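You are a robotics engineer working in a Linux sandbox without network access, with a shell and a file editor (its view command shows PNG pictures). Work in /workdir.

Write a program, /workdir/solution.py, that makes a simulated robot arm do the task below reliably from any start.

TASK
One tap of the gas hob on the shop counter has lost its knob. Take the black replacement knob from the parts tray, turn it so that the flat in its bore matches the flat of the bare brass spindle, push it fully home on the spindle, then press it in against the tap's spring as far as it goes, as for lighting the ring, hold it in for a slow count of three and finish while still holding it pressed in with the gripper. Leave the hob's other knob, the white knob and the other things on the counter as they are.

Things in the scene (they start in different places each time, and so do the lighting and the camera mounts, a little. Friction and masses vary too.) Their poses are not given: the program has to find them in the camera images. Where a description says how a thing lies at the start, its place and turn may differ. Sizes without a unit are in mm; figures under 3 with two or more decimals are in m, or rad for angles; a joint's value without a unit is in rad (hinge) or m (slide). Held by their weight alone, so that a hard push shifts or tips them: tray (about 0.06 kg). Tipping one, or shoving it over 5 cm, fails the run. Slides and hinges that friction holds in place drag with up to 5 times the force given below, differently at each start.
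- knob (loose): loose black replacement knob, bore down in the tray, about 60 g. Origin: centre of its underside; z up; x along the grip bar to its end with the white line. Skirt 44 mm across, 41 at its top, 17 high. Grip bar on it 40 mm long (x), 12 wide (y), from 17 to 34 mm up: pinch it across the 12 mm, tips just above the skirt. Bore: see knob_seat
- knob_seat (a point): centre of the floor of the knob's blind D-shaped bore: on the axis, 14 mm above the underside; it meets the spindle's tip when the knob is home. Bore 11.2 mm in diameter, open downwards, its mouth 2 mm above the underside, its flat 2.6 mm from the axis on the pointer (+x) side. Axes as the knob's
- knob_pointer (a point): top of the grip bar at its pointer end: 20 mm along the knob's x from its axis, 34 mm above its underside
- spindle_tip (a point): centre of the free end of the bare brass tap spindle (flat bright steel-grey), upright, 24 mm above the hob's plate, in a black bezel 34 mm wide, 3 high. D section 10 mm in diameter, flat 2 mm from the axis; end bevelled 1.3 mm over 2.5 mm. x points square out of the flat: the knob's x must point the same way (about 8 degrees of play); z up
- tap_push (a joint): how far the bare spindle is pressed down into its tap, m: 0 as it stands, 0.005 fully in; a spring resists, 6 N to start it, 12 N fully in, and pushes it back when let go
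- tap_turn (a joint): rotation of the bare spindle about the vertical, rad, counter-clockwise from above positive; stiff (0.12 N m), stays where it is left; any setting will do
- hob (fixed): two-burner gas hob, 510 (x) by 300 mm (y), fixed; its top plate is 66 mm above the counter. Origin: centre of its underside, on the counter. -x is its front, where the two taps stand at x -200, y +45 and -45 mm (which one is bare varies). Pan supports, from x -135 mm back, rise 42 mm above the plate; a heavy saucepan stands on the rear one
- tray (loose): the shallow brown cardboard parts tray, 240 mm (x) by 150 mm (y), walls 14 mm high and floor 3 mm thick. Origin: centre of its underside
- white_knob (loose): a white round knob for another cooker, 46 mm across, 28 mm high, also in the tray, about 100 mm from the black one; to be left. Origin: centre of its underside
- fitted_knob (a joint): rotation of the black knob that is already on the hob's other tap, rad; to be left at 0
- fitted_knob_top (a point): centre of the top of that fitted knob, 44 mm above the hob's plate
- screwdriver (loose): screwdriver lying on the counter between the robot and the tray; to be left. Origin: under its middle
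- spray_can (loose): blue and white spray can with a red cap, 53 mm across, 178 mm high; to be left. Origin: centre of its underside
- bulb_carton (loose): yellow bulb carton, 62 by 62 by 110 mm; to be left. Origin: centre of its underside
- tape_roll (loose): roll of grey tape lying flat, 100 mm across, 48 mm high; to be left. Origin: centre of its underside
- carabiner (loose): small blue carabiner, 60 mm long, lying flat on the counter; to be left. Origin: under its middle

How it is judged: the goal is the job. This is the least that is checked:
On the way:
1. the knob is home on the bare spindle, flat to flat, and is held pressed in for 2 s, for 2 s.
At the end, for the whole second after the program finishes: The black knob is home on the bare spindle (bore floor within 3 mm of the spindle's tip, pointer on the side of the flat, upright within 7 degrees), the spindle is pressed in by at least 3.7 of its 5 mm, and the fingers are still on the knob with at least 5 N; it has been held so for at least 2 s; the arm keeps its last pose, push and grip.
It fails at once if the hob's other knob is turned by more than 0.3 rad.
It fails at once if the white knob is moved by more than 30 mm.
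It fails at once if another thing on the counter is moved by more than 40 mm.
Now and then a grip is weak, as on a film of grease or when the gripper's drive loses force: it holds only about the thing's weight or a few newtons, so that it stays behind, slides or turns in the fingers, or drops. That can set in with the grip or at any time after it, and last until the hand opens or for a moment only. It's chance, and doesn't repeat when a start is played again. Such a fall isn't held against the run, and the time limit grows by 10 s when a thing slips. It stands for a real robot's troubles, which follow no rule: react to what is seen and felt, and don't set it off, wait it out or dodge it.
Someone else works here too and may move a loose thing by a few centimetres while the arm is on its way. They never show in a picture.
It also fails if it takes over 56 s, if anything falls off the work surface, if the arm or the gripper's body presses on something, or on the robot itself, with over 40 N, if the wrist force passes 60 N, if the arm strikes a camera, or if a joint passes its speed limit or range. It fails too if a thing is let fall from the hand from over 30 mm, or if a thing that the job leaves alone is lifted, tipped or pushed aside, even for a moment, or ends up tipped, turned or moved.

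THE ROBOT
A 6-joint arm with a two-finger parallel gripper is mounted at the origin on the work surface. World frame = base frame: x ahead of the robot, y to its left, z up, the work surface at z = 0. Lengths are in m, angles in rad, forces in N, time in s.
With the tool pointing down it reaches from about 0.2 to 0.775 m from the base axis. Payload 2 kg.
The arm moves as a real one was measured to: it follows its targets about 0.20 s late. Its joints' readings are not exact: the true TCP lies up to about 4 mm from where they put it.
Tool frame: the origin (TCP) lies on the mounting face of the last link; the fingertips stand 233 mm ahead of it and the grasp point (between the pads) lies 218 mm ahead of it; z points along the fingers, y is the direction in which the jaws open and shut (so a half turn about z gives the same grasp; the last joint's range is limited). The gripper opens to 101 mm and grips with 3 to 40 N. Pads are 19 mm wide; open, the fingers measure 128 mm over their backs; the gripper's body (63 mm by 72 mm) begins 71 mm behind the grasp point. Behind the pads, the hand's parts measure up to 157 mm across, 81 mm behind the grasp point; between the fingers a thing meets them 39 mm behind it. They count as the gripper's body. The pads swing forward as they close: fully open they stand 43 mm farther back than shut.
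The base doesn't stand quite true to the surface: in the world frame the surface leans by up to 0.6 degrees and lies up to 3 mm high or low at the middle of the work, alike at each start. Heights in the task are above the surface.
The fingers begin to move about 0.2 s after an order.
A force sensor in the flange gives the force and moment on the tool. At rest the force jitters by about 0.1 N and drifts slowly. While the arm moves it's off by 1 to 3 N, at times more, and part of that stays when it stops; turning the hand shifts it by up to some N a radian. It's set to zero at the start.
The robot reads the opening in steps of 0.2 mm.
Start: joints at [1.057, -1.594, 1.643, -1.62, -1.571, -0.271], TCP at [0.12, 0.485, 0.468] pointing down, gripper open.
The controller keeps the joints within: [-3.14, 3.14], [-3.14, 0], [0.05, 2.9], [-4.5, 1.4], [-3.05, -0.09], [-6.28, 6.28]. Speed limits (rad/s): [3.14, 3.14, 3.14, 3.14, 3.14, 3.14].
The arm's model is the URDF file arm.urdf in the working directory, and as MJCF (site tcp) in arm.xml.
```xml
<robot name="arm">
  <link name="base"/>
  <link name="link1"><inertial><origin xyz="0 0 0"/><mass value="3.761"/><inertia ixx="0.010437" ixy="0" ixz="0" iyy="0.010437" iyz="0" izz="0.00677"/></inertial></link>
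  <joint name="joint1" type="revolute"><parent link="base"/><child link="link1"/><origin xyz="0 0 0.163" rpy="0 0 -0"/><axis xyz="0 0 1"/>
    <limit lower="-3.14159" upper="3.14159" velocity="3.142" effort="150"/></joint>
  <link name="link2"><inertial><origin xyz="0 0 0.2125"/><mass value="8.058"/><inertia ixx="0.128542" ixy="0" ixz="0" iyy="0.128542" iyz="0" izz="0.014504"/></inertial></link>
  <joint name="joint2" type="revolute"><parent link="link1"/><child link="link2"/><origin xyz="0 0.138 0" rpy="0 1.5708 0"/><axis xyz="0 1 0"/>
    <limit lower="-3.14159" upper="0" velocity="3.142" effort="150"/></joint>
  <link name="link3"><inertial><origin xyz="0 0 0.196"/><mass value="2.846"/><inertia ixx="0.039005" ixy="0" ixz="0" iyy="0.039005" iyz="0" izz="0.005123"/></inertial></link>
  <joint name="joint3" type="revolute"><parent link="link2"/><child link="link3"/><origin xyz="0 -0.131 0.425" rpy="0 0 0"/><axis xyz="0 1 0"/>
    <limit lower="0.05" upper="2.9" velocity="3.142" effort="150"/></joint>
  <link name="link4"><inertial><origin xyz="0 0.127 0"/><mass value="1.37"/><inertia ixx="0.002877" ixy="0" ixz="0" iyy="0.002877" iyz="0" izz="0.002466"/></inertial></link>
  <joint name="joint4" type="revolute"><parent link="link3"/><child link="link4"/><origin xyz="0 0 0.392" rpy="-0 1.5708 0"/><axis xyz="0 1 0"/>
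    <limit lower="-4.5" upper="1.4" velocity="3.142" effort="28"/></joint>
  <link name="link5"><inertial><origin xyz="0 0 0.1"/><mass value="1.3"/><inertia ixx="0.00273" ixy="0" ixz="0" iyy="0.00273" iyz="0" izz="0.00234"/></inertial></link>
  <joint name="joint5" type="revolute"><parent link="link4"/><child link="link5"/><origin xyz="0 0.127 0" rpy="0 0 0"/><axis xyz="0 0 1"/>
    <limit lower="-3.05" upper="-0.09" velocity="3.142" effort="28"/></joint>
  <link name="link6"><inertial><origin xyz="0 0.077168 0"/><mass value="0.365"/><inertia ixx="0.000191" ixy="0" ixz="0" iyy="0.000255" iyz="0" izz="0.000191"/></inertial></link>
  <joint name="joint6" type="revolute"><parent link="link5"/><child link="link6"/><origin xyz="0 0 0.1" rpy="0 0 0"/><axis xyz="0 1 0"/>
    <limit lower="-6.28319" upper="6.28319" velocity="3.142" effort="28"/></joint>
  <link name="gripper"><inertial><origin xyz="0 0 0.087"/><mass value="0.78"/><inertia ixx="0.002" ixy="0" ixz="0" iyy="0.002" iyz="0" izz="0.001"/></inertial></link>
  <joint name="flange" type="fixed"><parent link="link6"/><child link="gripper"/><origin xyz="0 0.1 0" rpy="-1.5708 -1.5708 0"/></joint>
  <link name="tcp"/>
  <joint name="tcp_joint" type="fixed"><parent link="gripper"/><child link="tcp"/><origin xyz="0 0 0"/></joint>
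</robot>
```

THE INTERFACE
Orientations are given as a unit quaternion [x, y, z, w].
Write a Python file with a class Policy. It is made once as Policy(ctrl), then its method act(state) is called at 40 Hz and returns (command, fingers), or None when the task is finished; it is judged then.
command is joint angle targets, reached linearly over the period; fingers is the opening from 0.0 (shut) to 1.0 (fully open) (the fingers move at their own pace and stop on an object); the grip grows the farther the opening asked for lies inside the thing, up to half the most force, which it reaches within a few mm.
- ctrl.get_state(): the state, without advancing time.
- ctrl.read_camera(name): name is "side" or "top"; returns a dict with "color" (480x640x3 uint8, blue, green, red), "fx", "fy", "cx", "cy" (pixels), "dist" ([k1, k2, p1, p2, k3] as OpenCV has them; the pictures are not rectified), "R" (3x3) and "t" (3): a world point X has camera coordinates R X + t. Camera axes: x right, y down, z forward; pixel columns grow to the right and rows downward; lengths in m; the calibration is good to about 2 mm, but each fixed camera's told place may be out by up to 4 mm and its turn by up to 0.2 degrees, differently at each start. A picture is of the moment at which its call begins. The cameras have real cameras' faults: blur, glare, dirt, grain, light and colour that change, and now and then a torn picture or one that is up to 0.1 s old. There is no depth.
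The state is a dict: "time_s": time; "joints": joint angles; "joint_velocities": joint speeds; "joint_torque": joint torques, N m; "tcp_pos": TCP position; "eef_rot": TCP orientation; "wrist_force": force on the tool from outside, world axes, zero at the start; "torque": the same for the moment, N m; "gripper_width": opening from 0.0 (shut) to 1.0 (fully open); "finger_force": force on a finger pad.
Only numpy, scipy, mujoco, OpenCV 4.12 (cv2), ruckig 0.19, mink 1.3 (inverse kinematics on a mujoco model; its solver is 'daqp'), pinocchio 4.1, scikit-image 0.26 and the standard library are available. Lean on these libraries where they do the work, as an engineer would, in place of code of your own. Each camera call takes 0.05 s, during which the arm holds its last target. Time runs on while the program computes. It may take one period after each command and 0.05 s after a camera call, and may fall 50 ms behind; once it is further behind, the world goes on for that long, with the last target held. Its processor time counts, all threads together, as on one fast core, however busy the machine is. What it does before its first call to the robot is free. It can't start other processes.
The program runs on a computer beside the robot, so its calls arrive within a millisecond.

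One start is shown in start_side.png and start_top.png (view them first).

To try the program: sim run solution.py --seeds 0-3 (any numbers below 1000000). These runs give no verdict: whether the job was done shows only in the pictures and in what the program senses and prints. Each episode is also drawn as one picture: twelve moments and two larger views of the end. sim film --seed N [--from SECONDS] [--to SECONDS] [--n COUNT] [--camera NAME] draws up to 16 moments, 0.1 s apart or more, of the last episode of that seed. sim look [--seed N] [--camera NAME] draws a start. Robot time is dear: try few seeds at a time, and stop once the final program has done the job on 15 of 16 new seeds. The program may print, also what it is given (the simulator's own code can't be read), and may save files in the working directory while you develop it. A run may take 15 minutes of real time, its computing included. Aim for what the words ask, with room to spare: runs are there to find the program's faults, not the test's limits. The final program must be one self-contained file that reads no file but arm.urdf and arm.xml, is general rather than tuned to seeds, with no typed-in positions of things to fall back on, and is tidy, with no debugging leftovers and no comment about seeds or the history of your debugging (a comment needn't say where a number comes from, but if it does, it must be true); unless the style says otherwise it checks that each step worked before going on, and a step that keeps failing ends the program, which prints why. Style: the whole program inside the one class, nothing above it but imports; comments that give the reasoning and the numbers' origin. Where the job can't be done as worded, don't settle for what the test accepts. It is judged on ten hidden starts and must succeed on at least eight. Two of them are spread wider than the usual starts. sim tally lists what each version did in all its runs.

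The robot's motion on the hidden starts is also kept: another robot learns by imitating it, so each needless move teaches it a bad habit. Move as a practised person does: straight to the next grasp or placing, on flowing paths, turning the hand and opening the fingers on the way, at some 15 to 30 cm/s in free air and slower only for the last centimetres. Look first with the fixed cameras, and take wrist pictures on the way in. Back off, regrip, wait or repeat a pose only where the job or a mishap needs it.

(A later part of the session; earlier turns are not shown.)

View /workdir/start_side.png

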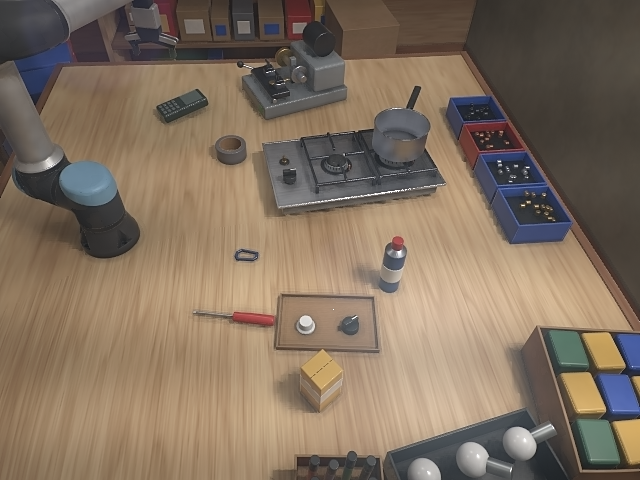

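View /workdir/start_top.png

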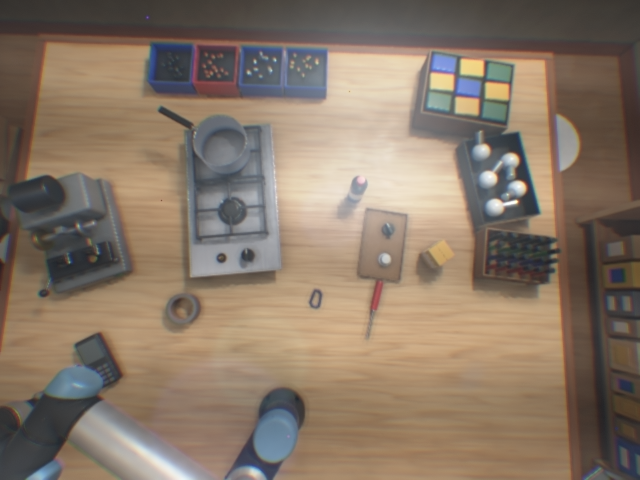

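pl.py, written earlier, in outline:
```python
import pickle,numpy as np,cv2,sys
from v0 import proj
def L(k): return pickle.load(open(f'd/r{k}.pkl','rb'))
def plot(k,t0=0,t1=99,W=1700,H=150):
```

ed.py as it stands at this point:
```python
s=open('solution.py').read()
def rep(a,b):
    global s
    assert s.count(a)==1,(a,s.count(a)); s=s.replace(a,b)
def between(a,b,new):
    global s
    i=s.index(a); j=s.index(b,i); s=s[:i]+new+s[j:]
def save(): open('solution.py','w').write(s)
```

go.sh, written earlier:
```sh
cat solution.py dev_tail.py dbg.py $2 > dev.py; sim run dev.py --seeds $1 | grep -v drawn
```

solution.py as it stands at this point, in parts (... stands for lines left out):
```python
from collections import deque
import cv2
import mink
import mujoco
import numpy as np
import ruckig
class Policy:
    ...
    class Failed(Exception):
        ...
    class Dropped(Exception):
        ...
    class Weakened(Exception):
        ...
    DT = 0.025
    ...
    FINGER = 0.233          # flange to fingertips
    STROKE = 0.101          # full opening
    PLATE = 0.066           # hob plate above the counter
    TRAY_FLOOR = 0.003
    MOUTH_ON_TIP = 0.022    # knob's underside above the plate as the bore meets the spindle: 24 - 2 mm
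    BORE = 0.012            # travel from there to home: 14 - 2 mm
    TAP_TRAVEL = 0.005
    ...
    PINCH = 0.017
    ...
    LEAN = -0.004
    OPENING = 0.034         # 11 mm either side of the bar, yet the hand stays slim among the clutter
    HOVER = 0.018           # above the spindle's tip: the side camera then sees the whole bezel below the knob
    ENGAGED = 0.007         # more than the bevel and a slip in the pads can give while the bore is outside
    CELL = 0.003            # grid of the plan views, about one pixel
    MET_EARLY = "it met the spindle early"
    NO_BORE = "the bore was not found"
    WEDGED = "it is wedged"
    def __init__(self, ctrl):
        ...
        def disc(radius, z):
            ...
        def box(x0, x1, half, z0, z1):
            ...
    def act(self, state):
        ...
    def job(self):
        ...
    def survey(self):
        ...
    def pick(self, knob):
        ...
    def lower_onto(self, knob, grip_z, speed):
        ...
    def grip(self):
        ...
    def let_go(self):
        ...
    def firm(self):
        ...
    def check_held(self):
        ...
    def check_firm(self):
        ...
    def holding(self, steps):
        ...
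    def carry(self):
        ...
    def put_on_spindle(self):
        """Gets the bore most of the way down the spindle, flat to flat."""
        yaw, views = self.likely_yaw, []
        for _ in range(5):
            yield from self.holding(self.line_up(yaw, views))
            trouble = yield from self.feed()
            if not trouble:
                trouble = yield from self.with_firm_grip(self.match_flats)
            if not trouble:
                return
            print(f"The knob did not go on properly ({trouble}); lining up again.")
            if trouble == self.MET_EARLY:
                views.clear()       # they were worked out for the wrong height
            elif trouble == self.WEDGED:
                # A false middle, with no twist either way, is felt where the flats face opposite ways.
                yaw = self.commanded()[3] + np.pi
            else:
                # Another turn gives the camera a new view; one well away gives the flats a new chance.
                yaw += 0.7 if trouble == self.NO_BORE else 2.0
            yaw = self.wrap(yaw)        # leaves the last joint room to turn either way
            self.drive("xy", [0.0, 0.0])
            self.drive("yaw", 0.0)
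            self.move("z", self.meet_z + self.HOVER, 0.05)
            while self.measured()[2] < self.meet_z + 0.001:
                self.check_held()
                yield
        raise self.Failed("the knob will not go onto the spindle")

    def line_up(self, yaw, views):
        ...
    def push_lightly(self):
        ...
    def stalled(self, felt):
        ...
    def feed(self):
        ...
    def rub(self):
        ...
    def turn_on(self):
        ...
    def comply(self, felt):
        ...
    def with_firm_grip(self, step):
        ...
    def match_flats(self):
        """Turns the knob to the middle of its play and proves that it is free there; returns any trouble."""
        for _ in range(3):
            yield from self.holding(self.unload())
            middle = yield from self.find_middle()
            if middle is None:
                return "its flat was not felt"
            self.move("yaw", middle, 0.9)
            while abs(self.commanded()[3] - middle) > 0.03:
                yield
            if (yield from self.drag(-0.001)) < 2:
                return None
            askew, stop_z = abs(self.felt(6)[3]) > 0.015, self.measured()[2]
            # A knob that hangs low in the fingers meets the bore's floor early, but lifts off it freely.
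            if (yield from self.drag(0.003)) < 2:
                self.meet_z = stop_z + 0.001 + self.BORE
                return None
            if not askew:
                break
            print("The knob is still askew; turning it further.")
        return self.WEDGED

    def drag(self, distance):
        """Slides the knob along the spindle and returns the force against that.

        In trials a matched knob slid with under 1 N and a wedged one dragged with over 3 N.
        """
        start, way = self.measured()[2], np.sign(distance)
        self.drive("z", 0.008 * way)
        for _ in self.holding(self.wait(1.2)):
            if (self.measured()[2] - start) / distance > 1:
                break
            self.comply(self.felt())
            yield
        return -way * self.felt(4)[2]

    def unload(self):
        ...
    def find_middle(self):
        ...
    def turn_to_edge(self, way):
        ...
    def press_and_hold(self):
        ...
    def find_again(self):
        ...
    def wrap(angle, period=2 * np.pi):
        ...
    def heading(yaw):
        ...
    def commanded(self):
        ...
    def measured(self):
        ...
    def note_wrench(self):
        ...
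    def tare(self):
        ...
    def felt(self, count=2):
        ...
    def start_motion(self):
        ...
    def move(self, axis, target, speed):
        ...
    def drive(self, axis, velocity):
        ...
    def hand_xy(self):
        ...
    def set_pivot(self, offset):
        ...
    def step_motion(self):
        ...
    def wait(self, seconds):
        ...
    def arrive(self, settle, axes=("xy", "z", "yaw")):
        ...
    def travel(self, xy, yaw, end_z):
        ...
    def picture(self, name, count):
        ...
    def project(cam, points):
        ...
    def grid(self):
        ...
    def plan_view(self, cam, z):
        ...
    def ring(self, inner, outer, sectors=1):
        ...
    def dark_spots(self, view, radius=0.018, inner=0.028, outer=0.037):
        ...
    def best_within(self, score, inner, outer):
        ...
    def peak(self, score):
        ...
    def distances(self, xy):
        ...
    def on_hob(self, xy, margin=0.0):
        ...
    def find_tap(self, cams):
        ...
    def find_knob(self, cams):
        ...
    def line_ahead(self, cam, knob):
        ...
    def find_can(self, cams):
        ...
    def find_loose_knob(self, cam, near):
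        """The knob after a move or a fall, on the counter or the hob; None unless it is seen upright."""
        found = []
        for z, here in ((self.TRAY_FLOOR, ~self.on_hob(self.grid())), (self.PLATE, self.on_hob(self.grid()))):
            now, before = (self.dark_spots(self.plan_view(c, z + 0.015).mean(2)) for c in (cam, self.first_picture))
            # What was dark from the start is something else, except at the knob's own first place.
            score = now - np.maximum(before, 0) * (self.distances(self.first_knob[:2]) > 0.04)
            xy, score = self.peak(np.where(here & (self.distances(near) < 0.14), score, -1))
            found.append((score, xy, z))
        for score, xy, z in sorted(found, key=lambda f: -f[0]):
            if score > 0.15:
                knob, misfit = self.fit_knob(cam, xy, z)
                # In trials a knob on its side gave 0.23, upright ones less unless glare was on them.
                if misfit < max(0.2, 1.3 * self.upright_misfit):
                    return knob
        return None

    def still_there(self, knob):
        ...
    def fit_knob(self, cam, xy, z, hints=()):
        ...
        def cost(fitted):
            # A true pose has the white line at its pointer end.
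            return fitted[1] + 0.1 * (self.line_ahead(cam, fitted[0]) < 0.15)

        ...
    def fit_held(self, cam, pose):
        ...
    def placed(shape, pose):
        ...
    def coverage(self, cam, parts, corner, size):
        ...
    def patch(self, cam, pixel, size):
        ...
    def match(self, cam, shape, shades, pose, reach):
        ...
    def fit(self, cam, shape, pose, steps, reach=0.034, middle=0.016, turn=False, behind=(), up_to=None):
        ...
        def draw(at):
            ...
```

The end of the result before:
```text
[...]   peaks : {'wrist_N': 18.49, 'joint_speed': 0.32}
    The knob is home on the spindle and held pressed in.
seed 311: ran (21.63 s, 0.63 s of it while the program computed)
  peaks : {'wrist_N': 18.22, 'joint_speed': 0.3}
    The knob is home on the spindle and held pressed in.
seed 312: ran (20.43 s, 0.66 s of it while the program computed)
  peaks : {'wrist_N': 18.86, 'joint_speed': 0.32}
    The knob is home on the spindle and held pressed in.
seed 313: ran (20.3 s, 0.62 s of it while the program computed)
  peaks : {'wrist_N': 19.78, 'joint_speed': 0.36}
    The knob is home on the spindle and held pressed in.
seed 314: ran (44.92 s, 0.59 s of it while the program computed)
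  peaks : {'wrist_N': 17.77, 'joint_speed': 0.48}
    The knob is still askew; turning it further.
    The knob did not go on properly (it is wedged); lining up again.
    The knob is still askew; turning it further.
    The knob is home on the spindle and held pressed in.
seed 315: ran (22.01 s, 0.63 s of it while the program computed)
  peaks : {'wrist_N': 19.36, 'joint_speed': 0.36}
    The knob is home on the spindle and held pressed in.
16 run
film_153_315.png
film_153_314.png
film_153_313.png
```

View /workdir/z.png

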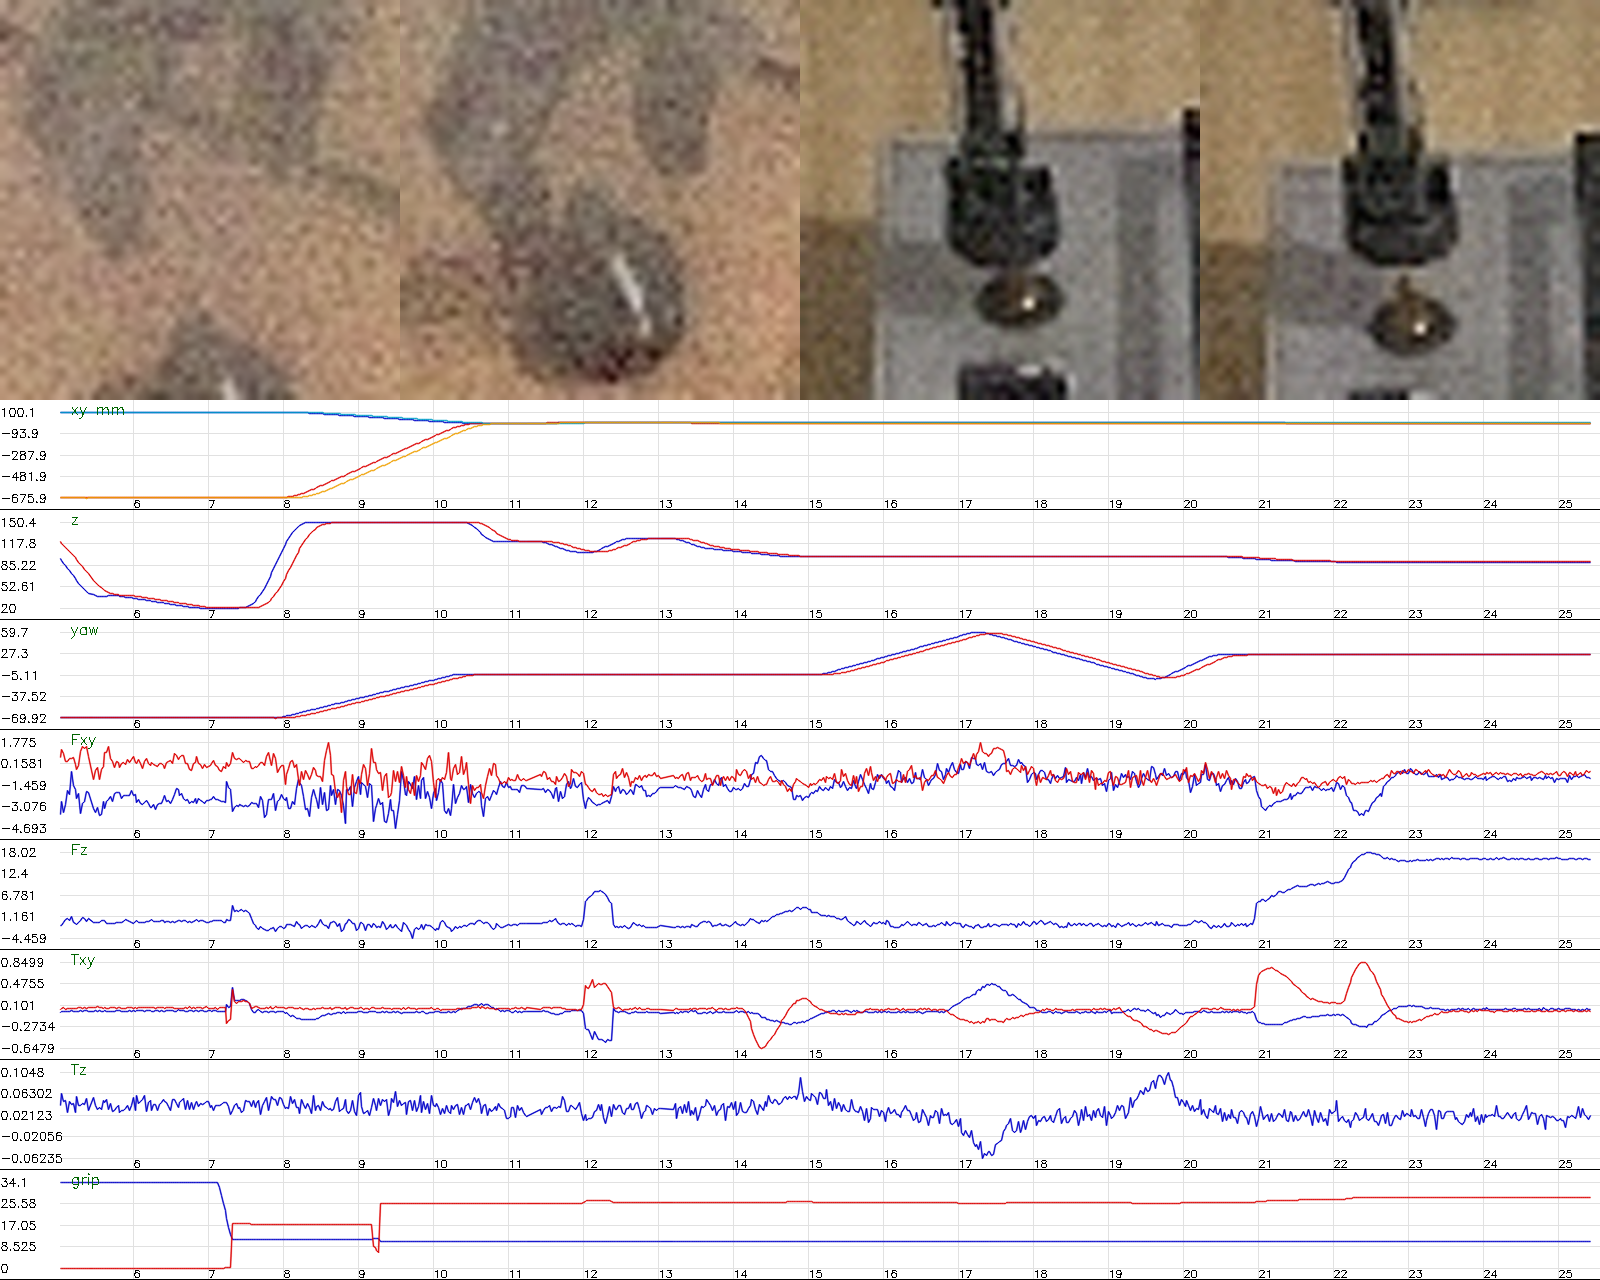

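```bash
cd /workdir; sh go.sh 314; python -c "
from pl import *
cv2.imwrite('z.png',plot(70,9,99,1900,140))"
```

View /workdir/z.png

View /workdir/pics/film_153_314.png

```text
seed 314: ran (38.91 s, 0.63 s of it while the program computed)
  peaks (forces smoothed over 0.04 s; joint_speed as a share of its limit): {'wrist_N': 17.58, 'joint_speed': 0.47}
  printed:
    held t 9.9 [ 0.1 -5.7] 0.01
    rub t 11.3-12.4 entry -0.2-3.7 True
    turn t 12.4-12.7 entry 3.7 True
    match t 12.7-16.6 d 0.0 slide -4.7 it is wedged
    The knob did not go on properly (it is wedged); lining up again.
    held t 19.8 [ 2.  -0.1] 0.01
    The knob is still askew; turning it further.
    match t 21.5-32.0 d 1.2 slide -1.6 None
    END depth 21.1 F 17.2 grip 21 yaw-hob -136 moved [ 0.9 -0.7]
    The knob is home on the spindle and held pressed in.
    log 70
1 run
```

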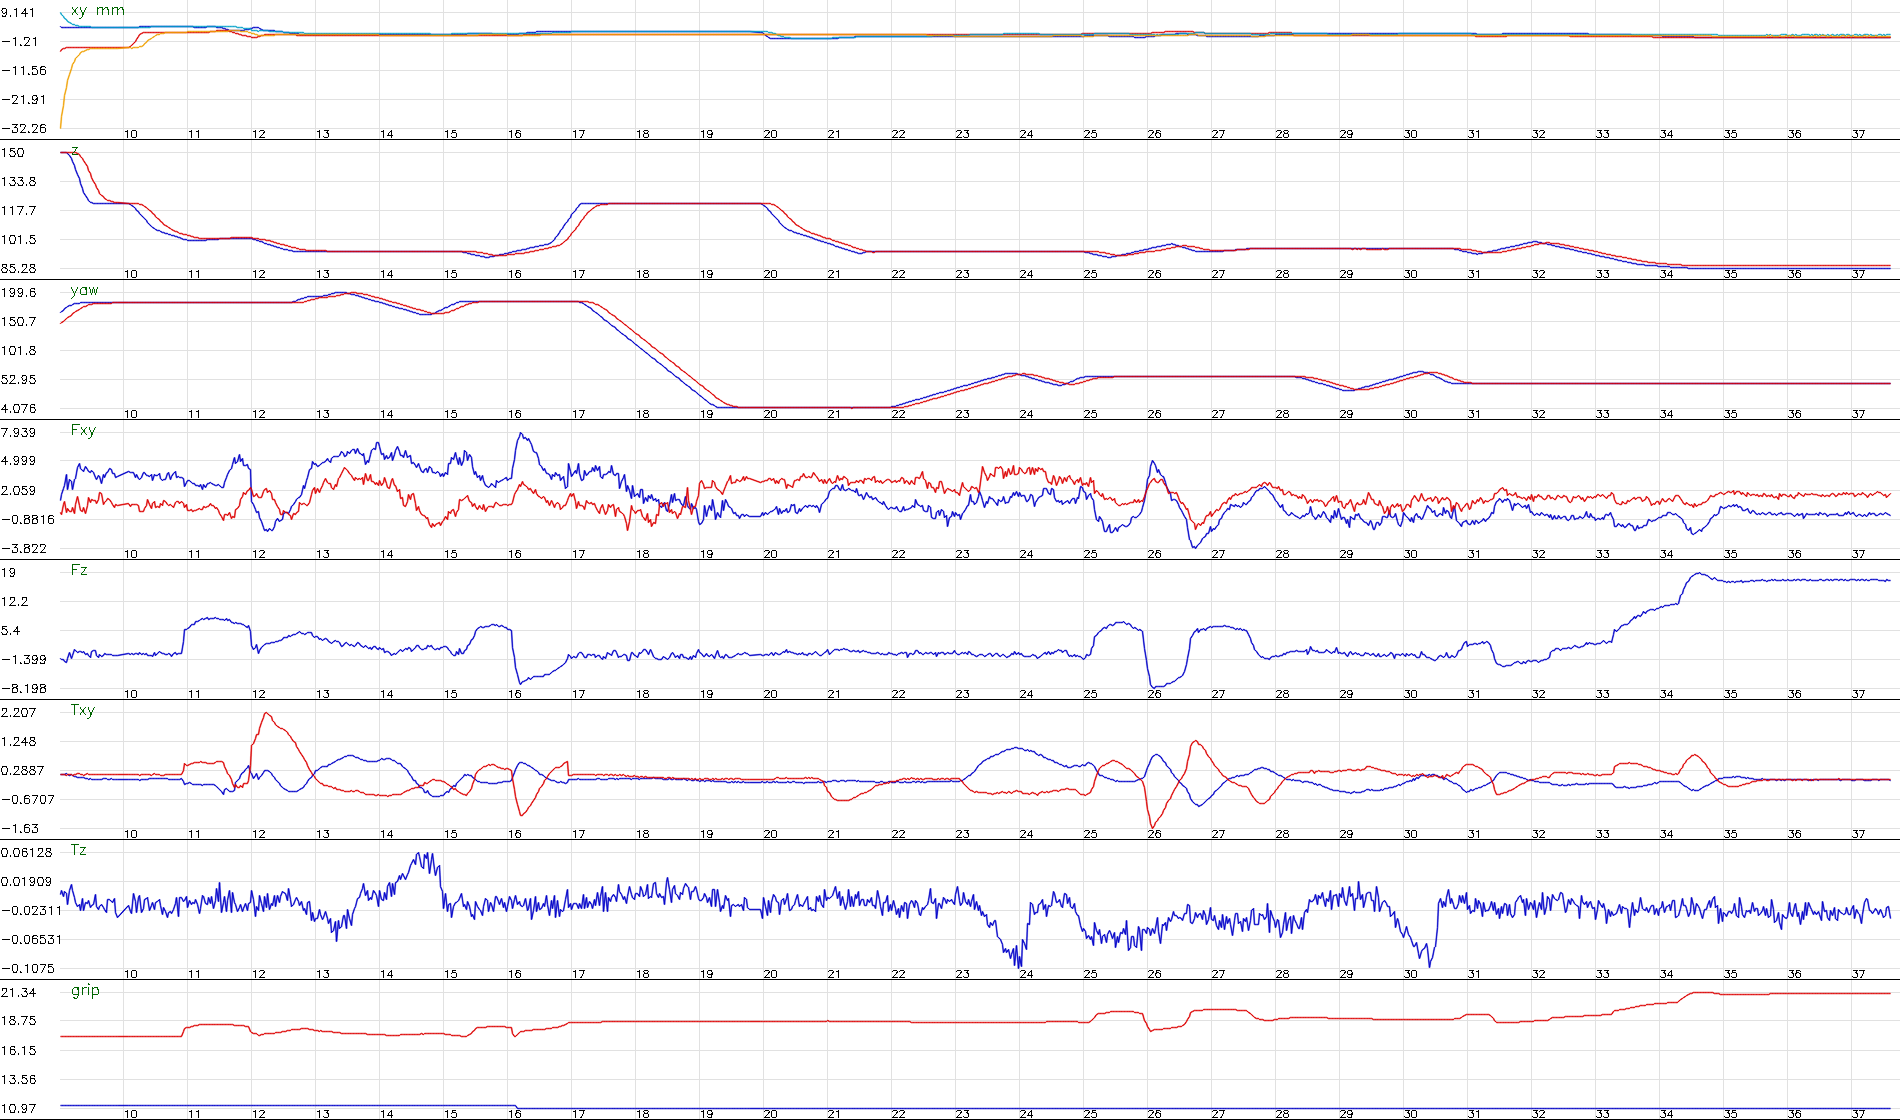

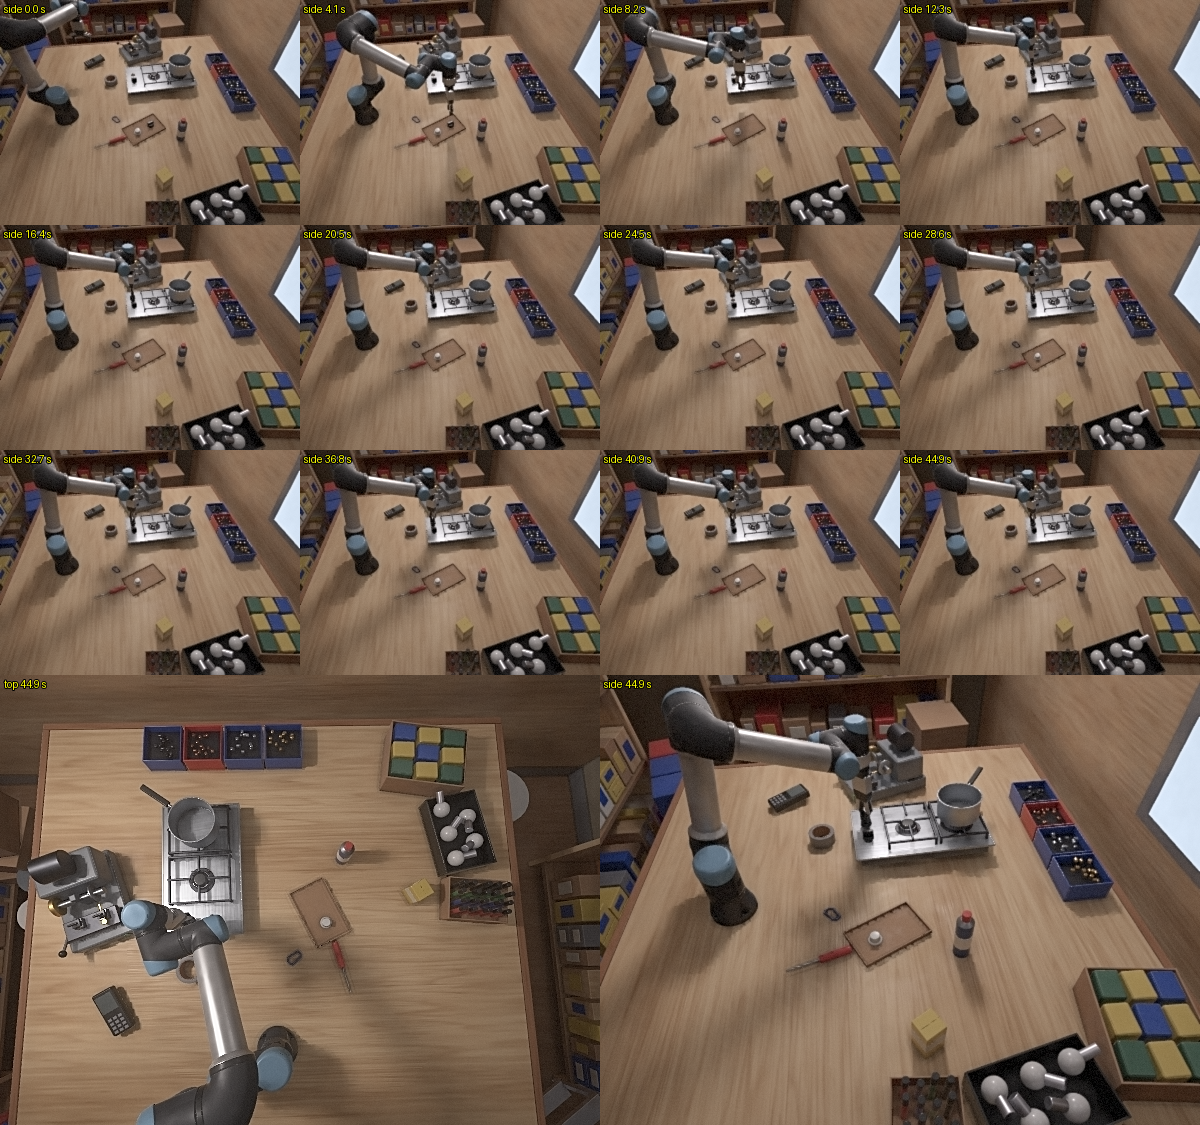

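```bash
cd /workdir; cat > tq.py <<'E'
from pl import *
import solution
np.set_printoptions(precision=3,suppress=True)
P=solution.Policy(None); ps=[dict(p,image=p['image'].astype(np.float32)) for p in L(70)['pics']]
it=iter(ps); P.picture=lambda *a:next(it); ok=P.fit_knob
def fk(*a): r=ok(*a); print(a[0]['name'],r,P.line_ahead(a[0],r[0])); return r
P.fit_knob=fk; k=P.survey(); print(k,P.side_error)
for c in ps[:2]:
  for a in np.radians(range(-180,180,20)):
    s,p=P.match(c,P.knob_shape,[1,.2,.3,.1,.6,1.6],[*k[:3],a],.04)
    f,m=P.fit(c,P.knob_shape,p,6,turn=True); print('  %4.0f match %.3f -> %4.0f'%(np.degrees(p[3]),s,np.degrees(f[3])),f[:2],'misfit %.3f line %.2f'%(m,P.line_ahead(c,f)))
cv2.imwrite('z.png',np.hstack([cv2.resize(cv2.getRectSubPix(p['image'],(41,41),tuple(np.round(proj(p,k[:3]+[0,0,.02])))),None,fx=10,fy=10,interpolation=cv2.INTER_CUBIC) for p in ps[:3]]))
E
python tq.py
```

View /workdir/z.png

```text
top (array([ 0.543, -0.147,  0.003,  0.413]), np.float64(0.0461315759005139)) 0.78984046
side (array([ 0.551, -0.149,  0.003, -3.006]), np.float64(0.14989052864163552)) 0.80528975
[ 0.551 -0.149  0.003 -3.006] [ 0.004 -0.001]
  -180 match 0.873 -> -180 [ 0.551 -0.15 ] misfit 0.162 line 1.71
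  -160 match 0.844 -> -157 [ 0.551 -0.146] misfit 0.084 line -0.03
  -140 match 0.802 -> -157 [ 0.549 -0.16 ] misfit 0.099 line 0.12
  -120 match 0.801 -> -156 [ 0.549 -0.16 ] misfit 0.103 line 0.12
  -100 match 0.788 ->  -93 [ 0.55 -0.16] misfit 0.335 line -0.31
   -80 match 0.774 ->  -60 [ 0.549 -0.156] misfit 0.307 line -1.06
   -60 match 0.769 ->  -28 [ 0.55  -0.161] misfit 0.307 line -0.21
   -40 match 0.777 ->   12 [ 0.55 -0.16] misfit 0.119 line -0.25
   -20 match 0.790 ->  -15 [ 0.55  -0.153] misfit 0.209 line -2.09
     0 match 0.819 ->   -9 [ 0.551 -0.15 ] misfit 0.171 line -1.91
    20 match 0.841 ->   23 [ 0.551 -0.146] misfit 0.084 line 0.03
    40 match 0.851 ->   24 [ 0.551 -0.146] misfit 0.095 line 0.04
    60 match 0.844 ->   46 [ 0.55  -0.152] misfit 0.235 line 2.01
    80 match 0.839 ->   82 [ 0.551 -0.156] misfit 0.280 line 1.12
   100 match 0.828 ->  112 [ 0.55  -0.156] misfit 0.284 line 1.05
   120 match 0.822 ->  131 [ 0.55  -0.155] misfit 0.256 line 1.14
   140 match 0.832 ->  160 [ 0.551 -0.153] misfit 0.206 line 2.01
   160 match 0.851 ->  175 [ 0.551 -0.151] misfit 0.167 line 2.00
  -180 match 0.902 -> -158 [ 0.542 -0.147] misfit 0.071 line -0.75
  -160 match 0.906 -> -156 [ 0.542 -0.147] misfit 0.069 line -0.77
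  -140 match 0.901 -> -149 [ 0.545 -0.148] misfit 0.104 line -0.87
  -120 match 0.888 -> -148 [ 0.545 -0.148] misfit 0.104 line -0.87
  -100 match 0.878 ->  -89 [ 0.548 -0.15 ] misfit 0.094 line -0.67
   -80 match 0.876 ->  -97 [ 0.549 -0.15 ] misfit 0.092 line -0.84
   -60 match 0.880 ->  -98 [ 0.549 -0.15 ] misfit 0.083 line -0.87
   -40 match 0.883 ->  -90 [ 0.549 -0.149] misfit 0.077 line -0.70
   -20 match 0.893 ->   26 [ 0.544 -0.147] misfit 0.055 line 0.82
     0 match 0.908 ->   21 [ 0.542 -0.146] misfit 0.053 line 0.77
    20 match 0.933 ->   23 [ 0.542 -0.147] misfit 0.054 line 0.76
    40 match 0.934 ->   21 [ 0.542 -0.146] misfit 0.054 line 0.78
    60 match 0.918 ->   23 [ 0.543 -0.147] misfit 0.048 line 0.79
    80 match 0.900 ->   66 [ 0.549 -0.15 ] misfit 0.070 line 1.19
   100 match 0.890 ->   76 [ 0.55 -0.15] misfit 0.074 line 1.00
   120 match 0.881 ->   86 [ 0.549 -0.15 ] misfit 0.077 line 0.76
   140 match 0.887 ->   87 [ 0.549 -0.15 ] misfit 0.085 line 0.76
   160 match 0.893 ->  200 [ 0.541 -0.146] misfit 0.074 line -0.74
[ WARN:0@1.355] global loadsave.cpp:1063 imwrite_ Unsupported depth image for selected encoder is fallbacked to CV_8U.
```

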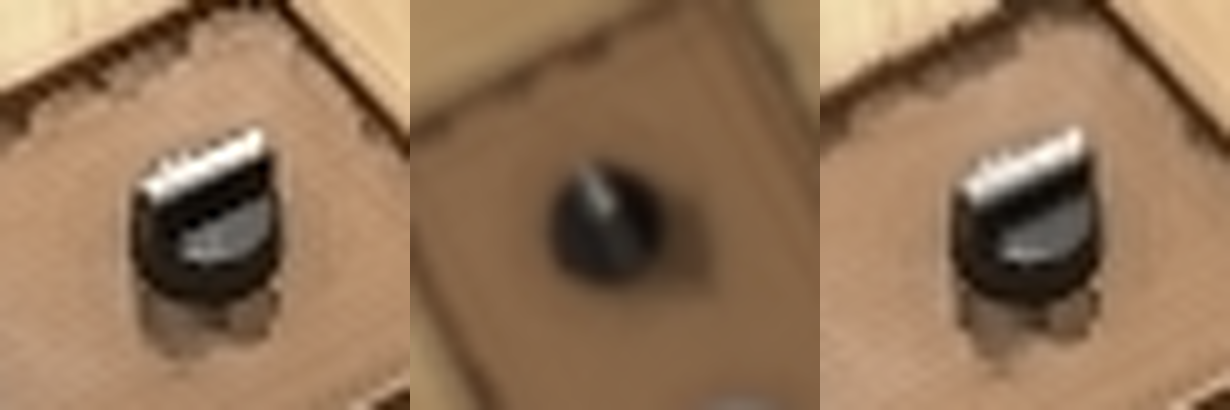

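```bash
cd /workdir; python - <<'E'
from ed import *
rep("""            # A true pose has the white line at its pointer end.
            return fitted[1] + 0.1 *""","""            # A true pose has the white line at its pointer end; only a light charge, as glare can hide it.
            return fitted[1] + 0.03 *""")
rep("""                if misfit < max(0.2, 1.3 * self.upright_misfit):
""","""                if misfit < max(0.2, 1.3 * self.upright_misfit):
                    if self.line_ahead(cam, knob) < 0.15:       # glare: take the end nearer to the first sighting
                        knob[3] = self.first_knob[3] + self.wrap(knob[3] - self.first_knob[3], np.pi)
""")
rep("""                yaw = self.commanded()[3] + np.pi
""","""                yaw = self.commanded()[3] + np.pi
                # If that would point the knob away from the fitted one, its ends were mistaken.
                if np.cos(yaw + self.pointer_turn - self.hob_yaw) < 0:
                    self.pointer_turn += np.pi
""")
between("            if (yield from self.drag(-0.001)) < 2:","            print(\"The knob is still askew",'''            down = yield from self.drag(-0.001)
            if down < 2:
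                return None
            twisted, stop_z = abs(self.felt(6)[3]) > 0.015, self.measured()[2]
            # A knob that hangs low in the fingers meets the spring early, but lifts off it freely.
            if down > 5 and (yield from self.drag(0.003)) < 1.5:
                self.meet_z = stop_z + 0.001 + self.BORE
                return None
            if down > 4 and not twisted:
                break
''')
rep("under 1 N and a wedged one dragged with over 3 N.","about 1 N or less; wedged ones dragged with 2 to 7 N.")
save()
t=open('tv.py').read()
t=t.replace("range(51)","range(52)").replace("L(65)","L(65 if i==50 else 70)").replace("]*5","]*4"); open('tv.py','w').write(t)
E
cat > f_flip.py <<'E'

P2=Policy
class Policy(P2):
    def survey(s): return super().survey()+[0,0,0,np.pi]
E
OMP_NUM_THREADS=1 python tv.py | awk '{printf "%s:%s/%s  ",$1,$3,$5}'; echo;  OMP_NUM_THREADS=1 python tv.py | tail -3; sh go.sh 314; sh go.sh 2-3 f_flip.py
```

View /workdir/z.png

```text
0:-24/+8  1:23/+4  2:-27/+6  3:22/+28  4:63/+4  5:-7/+9  6:-49/-6  7:-6/+10  8:-33/+1  9:1/+10  10:45/-3  11:12/-15  12:-29/-17  13:14/+5  14:-15/-4  15:15/-2  16:-37/-11  17:-20/+7  18:49/-3  19:-40/-9  20:-19/-16  21:-20/-2  22:-5/+11  23:-16/-12  24:-11/+9  25:3/-3  26:37/-5  27:-70/+36  28:45/+12  29:8/-3  30:-10/-0  31:25/-13  32:-23/+7  33:-9/-1  34:-21/-33  35:-31/+11  36:-6/+3  37:-35/-8  38:36/-1  39:6/-5  40:-8/-33  41:2/+9  42:10/+1  43:-51/+15  44:4/-0  45:-0/+7  46:-22/-6  47:-12/+4  48:18/-6  49:15/+3  50:-4/+2  51:24/+0  
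49 yaw   15 top  +3 dk-ds [-1.   5.2] mis 0.06 re [ 0.  -0.   0.1] 0.59
50 yaw   -4 top  +2 dk-ds [-0.1 -0.1] mis 0.06 re [-0.   0.  -0.2] 0.6
51 yaw   24 top  +0 dk-ds [4.  3.2] mis 0.08 re [ 0.   0.1 -0.4] 0.59
seed 314: ran (20.42 s, 0.59 s of it while the program computed)
  peaks (forces smoothed over 0.04 s; joint_speed as a share of its limit): {'wrist_N': 17.5, 'joint_speed': 0.28}
  printed:
    held t 9.6 [ 4.3 -5.9] 0.02
    match t 11.3-14.5 d 2.0 slide 0.3 None
    END depth 16.6 F 17.3 grip 20 yaw-hob 23 moved [ 0.6 -1.3]
    The knob is home on the spindle and held pressed in.
    log 71
1 run
seed 2: ran (34.5 s, 0.65 s of it while the program computed)
  peaks (forces smoothed over 0.04 s; joint_speed as a share of its limit): {'wrist_N': 18.92, 'joint_speed': 0.69}
  printed:
    held t 10.6 [ 8.3 -1.5] 0.02
    rub t 12.0-14.7 entry 0.1-4.3 True
    turn t 14.7-14.9 entry 4.3 True
    match t 14.9-20.1 d -3.9 slide -4.4 it is wedged
    The knob did not go on properly (it is wedged); lining up again.
    held t 23.2 [-0.5  1.9] 0.02
    match t 24.9-28.7 d -3.9 slide 0.1 None
    END depth 17.4 F 17.6 grip 21 yaw-hob 6 moved [ 0.6 -0. ]
    The knob is home on the spindle and held pressed in.
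    log 72
seed 3: stopped at 66.00 s: out of time (66.0 s, 0.67 s of it while the program computed)
  peaks (forces smoothed over 0.04 s; joint_speed as a share of its limit): {'wrist_N': 8.86, 'joint_speed': 0.48}
  printed:
    held t 10.7 [-0.1 -6.9] 0.08
    turn t 12.2-14.8 entry 1.9 False
    rub t 14.8-17.5 entry 1.7-3.9 True
    turn t 17.5-18.5 entry 3.9 True
    match t 18.5-22.7 d 0.6 slide 1.3 its flat was not felt
    The knob did not go on properly (its flat was not felt); lining up again.
    held t 27.3 [-0.7 -4.3] 0.14
    The knob did not go on properly (it met the spindle early); lining up again.
    held t 29.1 [-0.5  5.3] 0.11
    turn t 30.6-33.0 entry 2.4 True
    The knob is still askew; turning it further.
    The knob is still askew; turning it further.
    The knob is still askew; turning it further.
    match t 33.0-45.5 d 1.1 slide 4.7 it is wedged
    The knob did not go on properly (it is wedged); lining up again.
    held t 48.8 [-0.7  0.7] 0.07
    rub t 50.2-52.8 entry 0.5-2.6 True
    log 73
    turn t 52.8-54.7 entry 2.6 True
    match t 54.7-61.0 d 1.2 slide -4.6 it is wedged
    The knob did not go on properly (it is wedged); lining up again.
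    held t 64.1 [-1. -0.] 0.07
2 run
```

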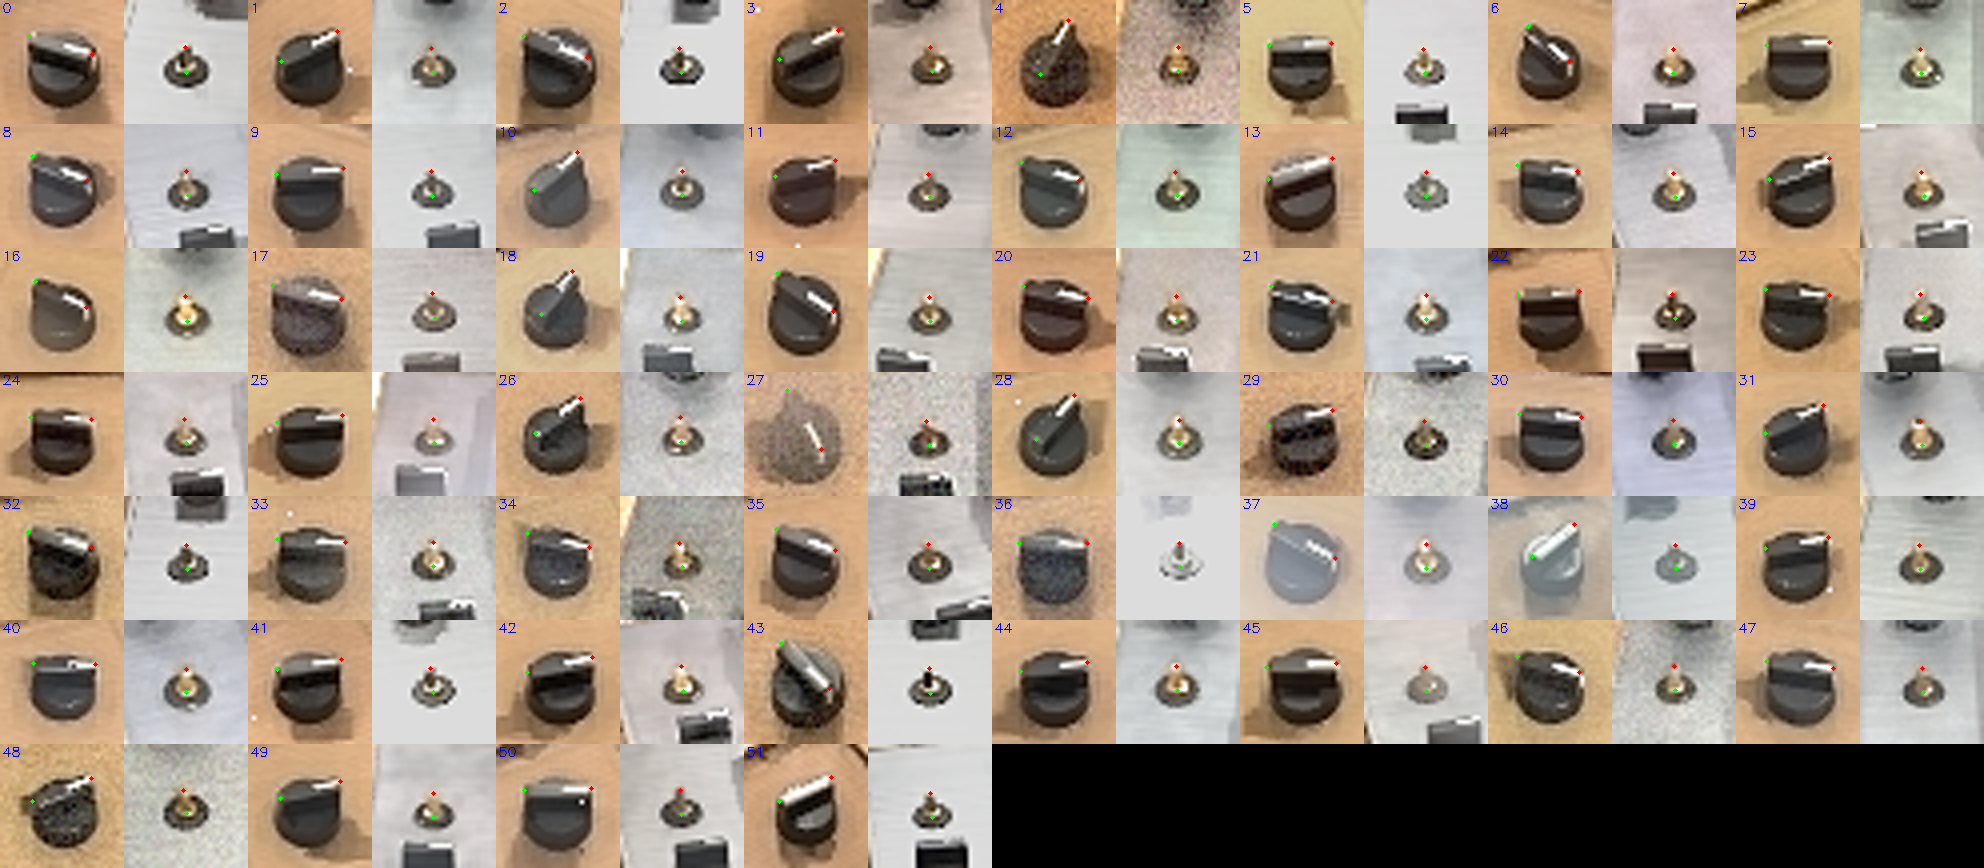

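```bash
cd /workdir; python - <<'E'
from ed import *
between("            elif trouble == self.WEDGED:","            yaw = self.wrap(yaw) ",'''            elif trouble == self.NO_BORE:
                yaw += 0.7          # gives the camera a new view
            else:
                # Most likely the flats face opposite ways, which is also where a wedged knob has a false
                # middle. Later tries add a skew so as not to repeat the earlier ones.
                yaw = self.commanded()[3] + np.pi if trouble == self.WEDGED else yaw + np.pi + skew
                skew = 1.2
                # If that would point the knob away from the fitted one, its ends were mistaken.
                if np.cos(yaw + self.pointer_turn - self.hob_yaw) < 0:
                    self.pointer_turn += np.pi
''')
rep("yaw, views = self.likely_yaw, []","yaw, skew, views = self.likely_yaw, 0.0, []")
save()
E
sh go.sh 3 f_flip.py; sim run solution.py --seeds 400-415 > final.txt; grep -v -e drawn -e printed final.txt | sed 's/(forces smoothed.*limit)//' | cut -c1-110; ls -t pics | head -1; awk 'length>120' solution.py; grep -n -i -e seed -e debug -e dbg solution.py
```

```text
seed 3: ran (41.38 s, 0.62 s of it while the program computed)
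  peaks (forces smoothed over 0.04 s; joint_speed as a share of its limit): {'wrist_N': 18.34, 'joint_speed': 0.47}
  printed:
    held t 10.7 [-0.1 -7. ] 0.08
    rub t 12.1-14.9 entry 0.7-4.2 True
    turn t 14.9-15.1 entry 4.2 True
    The knob is still askew; turning it further.
    match t 15.1-25.5 d 0.1 slide -5.4 it is wedged
    The knob did not go on properly (it is wedged); lining up again.
    held t 28.6 [ 0.7 -0.8] 0.09
    match t 30.4-35.4 d 1.1 slide 1.2 None
    END depth 17.1 F 18.1 grip 22 yaw-hob 3 moved [-0.3 -0.2]
    The knob is home on the spindle and held pressed in.
    log 74
1 run
seed 400: ran (21.93 s, 0.63 s of it while the program computed)
  peaks : {'wrist_N': 18.48, 'joint_speed': 0.34}
    The knob is home on the spindle and held pressed in.
seed 401: ran (32.0 s, 1.2 s of it while the program computed)
  peaks : {'wrist_N': 18.25, 'joint_speed': 0.31}
    The knob is not in the fingers; looking for it.
    The knob is not in the fingers; looking for it.
    The knob is home on the spindle and held pressed in.
seed 402: ran (20.1 s, 0.65 s of it while the program computed)
  peaks : {'wrist_N': 19.37, 'joint_speed': 0.44}
    The knob is home on the spindle and held pressed in.
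seed 403: ran (25.84 s, 0.94 s of it while the program computed)
  peaks : {'wrist_N': 19.17, 'joint_speed': 0.32}
    The knob is not in the fingers; looking for it.
    The knob is home on the spindle and held pressed in.
seed 404: ran (20.63 s, 0.63 s of it while the program computed)
  peaks : {'wrist_N': 18.72, 'joint_speed': 0.31}
    The knob is home on the spindle and held pressed in.
seed 405: ran (20.27 s, 0.6 s of it while the program computed)
  peaks : {'wrist_N': 19.39, 'joint_speed': 0.35}
    The knob is home on the spindle and held pressed in.
seed 406: ran (23.25 s, 0.6 s of it while the program computed)
  peaks : {'wrist_N': 18.45, 'joint_speed': 0.34}
    The knob is home on the spindle and held pressed in.
seed 407: ran (23.91 s, 0.66 s of it while the program computed)
  peaks : {'wrist_N': 19.42, 'joint_speed': 0.39}
    The knob is home on the spindle and held pressed in.
seed 408: ran (20.57 s, 0.72 s of it while the program computed)
  peaks : {'wrist_N': 18.59, 'joint_speed': 0.42}
    The knob is home on the spindle and held pressed in.
seed 409: ran (21.22 s, 0.62 s of it while the program computed)
  peaks : {'wrist_N': 17.75, 'joint_speed': 0.28}
    The knob is home on the spindle and held pressed in.
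seed 410: ran (21.08 s, 0.63 s of it while the program computed)
  peaks : {'wrist_N': 18.35, 'joint_speed': 0.27}
    The knob is home on the spindle and held pressed in.
seed 411: ran (22.43 s, 0.63 s of it while the program computed)
  peaks : {'wrist_N': 18.28, 'joint_speed': 0.37}
    The knob is home on the spindle and held pressed in.
seed 412: ran (21.15 s, 0.62 s of it while the program computed)
  peaks : {'wrist_N': 18.06, 'joint_speed': 0.28}
    The knob is home on the spindle and held pressed in.
seed 413: ran (21.88 s, 0.61 s of it while the program computed)
  peaks : {'wrist_N': 18.13, 'joint_speed': 0.28}
    The knob is home on the spindle and held pressed in.
seed 414: ran (23.84 s, 0.62 s of it while the program computed)
  peaks : {'wrist_N': 19.22, 'joint_speed': 0.47}
    The knob is home on the spindle and held pressed in.
seed 415: ran (22.04 s, 0.59 s of it while the program computed)
  peaks : {'wrist_N': 18.37, 'joint_speed': 0.34}
    The knob is home on the spindle and held pressed in.
16 run
film_174_415.png
```

View /workdir/pics/film_174_401.png

```bash
cd /workdir; sim tally solution.py | tail -8; mkdir -p dev; mv *.py *.sh z*.png m_*.png final.txt d dev/ ; mv dev/solution.py .; rm -rf __pycache__; python -c "import solution; solution.Policy(None)"; rm -rf __pycache__; ls; wc -l solution.py
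```

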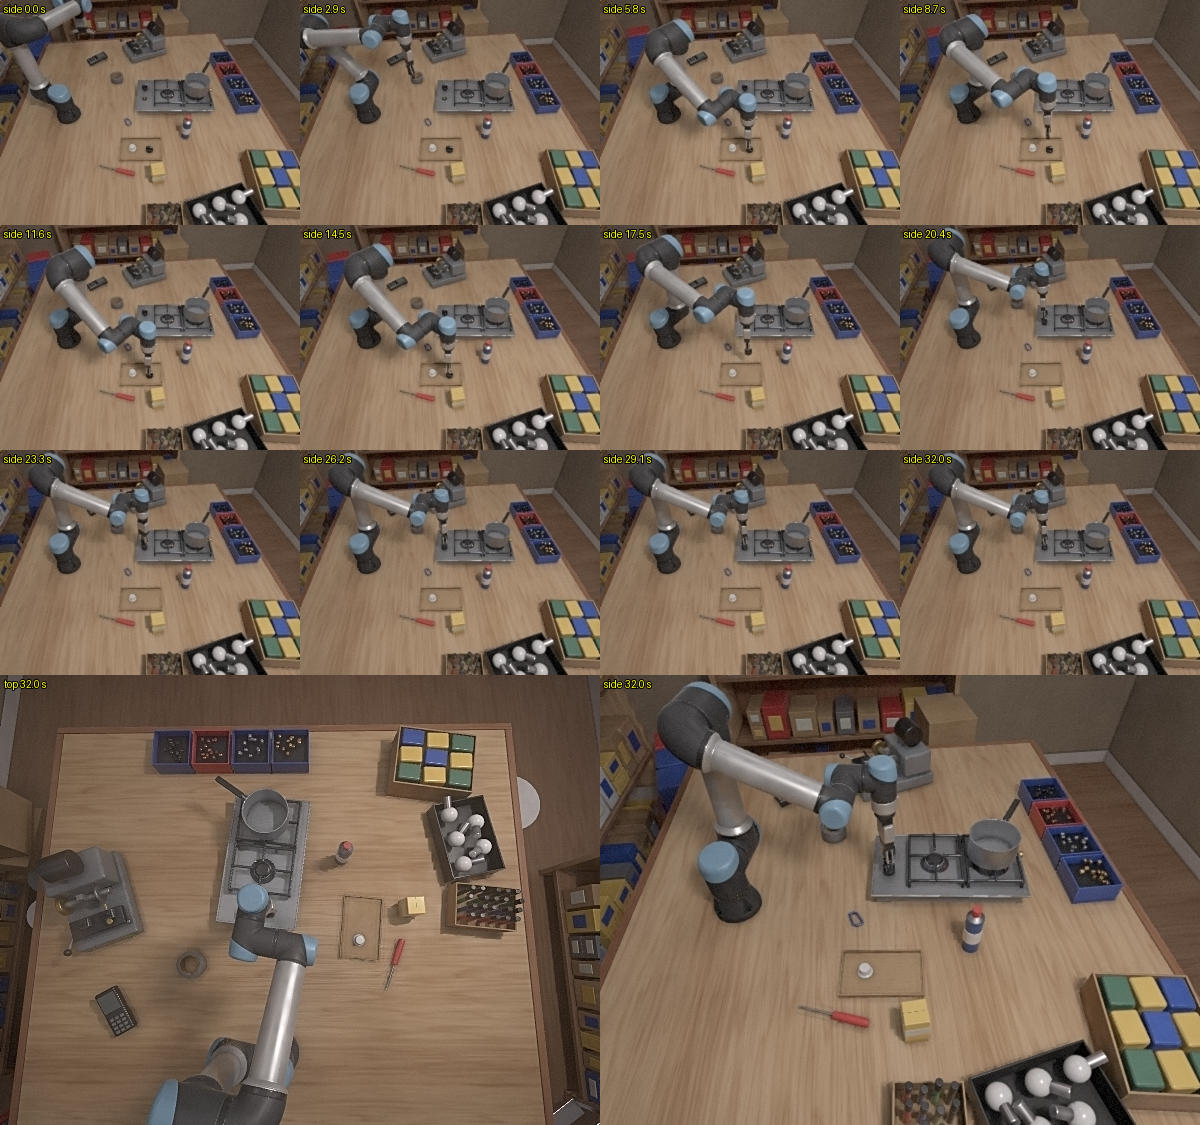

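```text
version 21, solution.py: 16 runs, on seeds 100-115; peak wrist force 61 N, highest fall 0 mm, largest shift of a thing to be left alone 0 mm
version 22, dev.py: 1 runs, on seeds 114; peak wrist force 61 N, highest fall 0 mm, largest shift of a thing to be left alone 0 mm
version 23, dev.py: 5 runs, on seeds 114,207,216,218,314; peak wrist force 18 N, highest fall 0 mm, largest shift of a thing to be left alone 0 mm
version 24, solution.py: 16 runs, on seeds 300-315; peak wrist force 20 N, highest fall 0 mm, largest shift of a thing to be left alone 0 mm
version 25, dev.py: 1 runs, on seeds 314; peak wrist force 18 N, highest fall 0 mm, largest shift of a thing to be left alone 0 mm
version 26, dev.py: 2 runs, on seeds 2-3; peak wrist force 19 N, highest fall 0 mm, largest shift of a thing to be left alone 0 mm
version 27, dev.py: 1 runs, on seeds 3; peak wrist force 18 N, highest fall 0 mm, largest shift of a thing to be left alone 0 mm
version 28, solution.py as it stands: 16 runs, on seeds 400-415; peak wrist force 19 N, highest fall 0 mm, largest shift of a thing to be left alone 0 mm
arm.urdf
arm.xml
dev
pics
solution.py
start_side.png
start_top.png
913 solution.py
```

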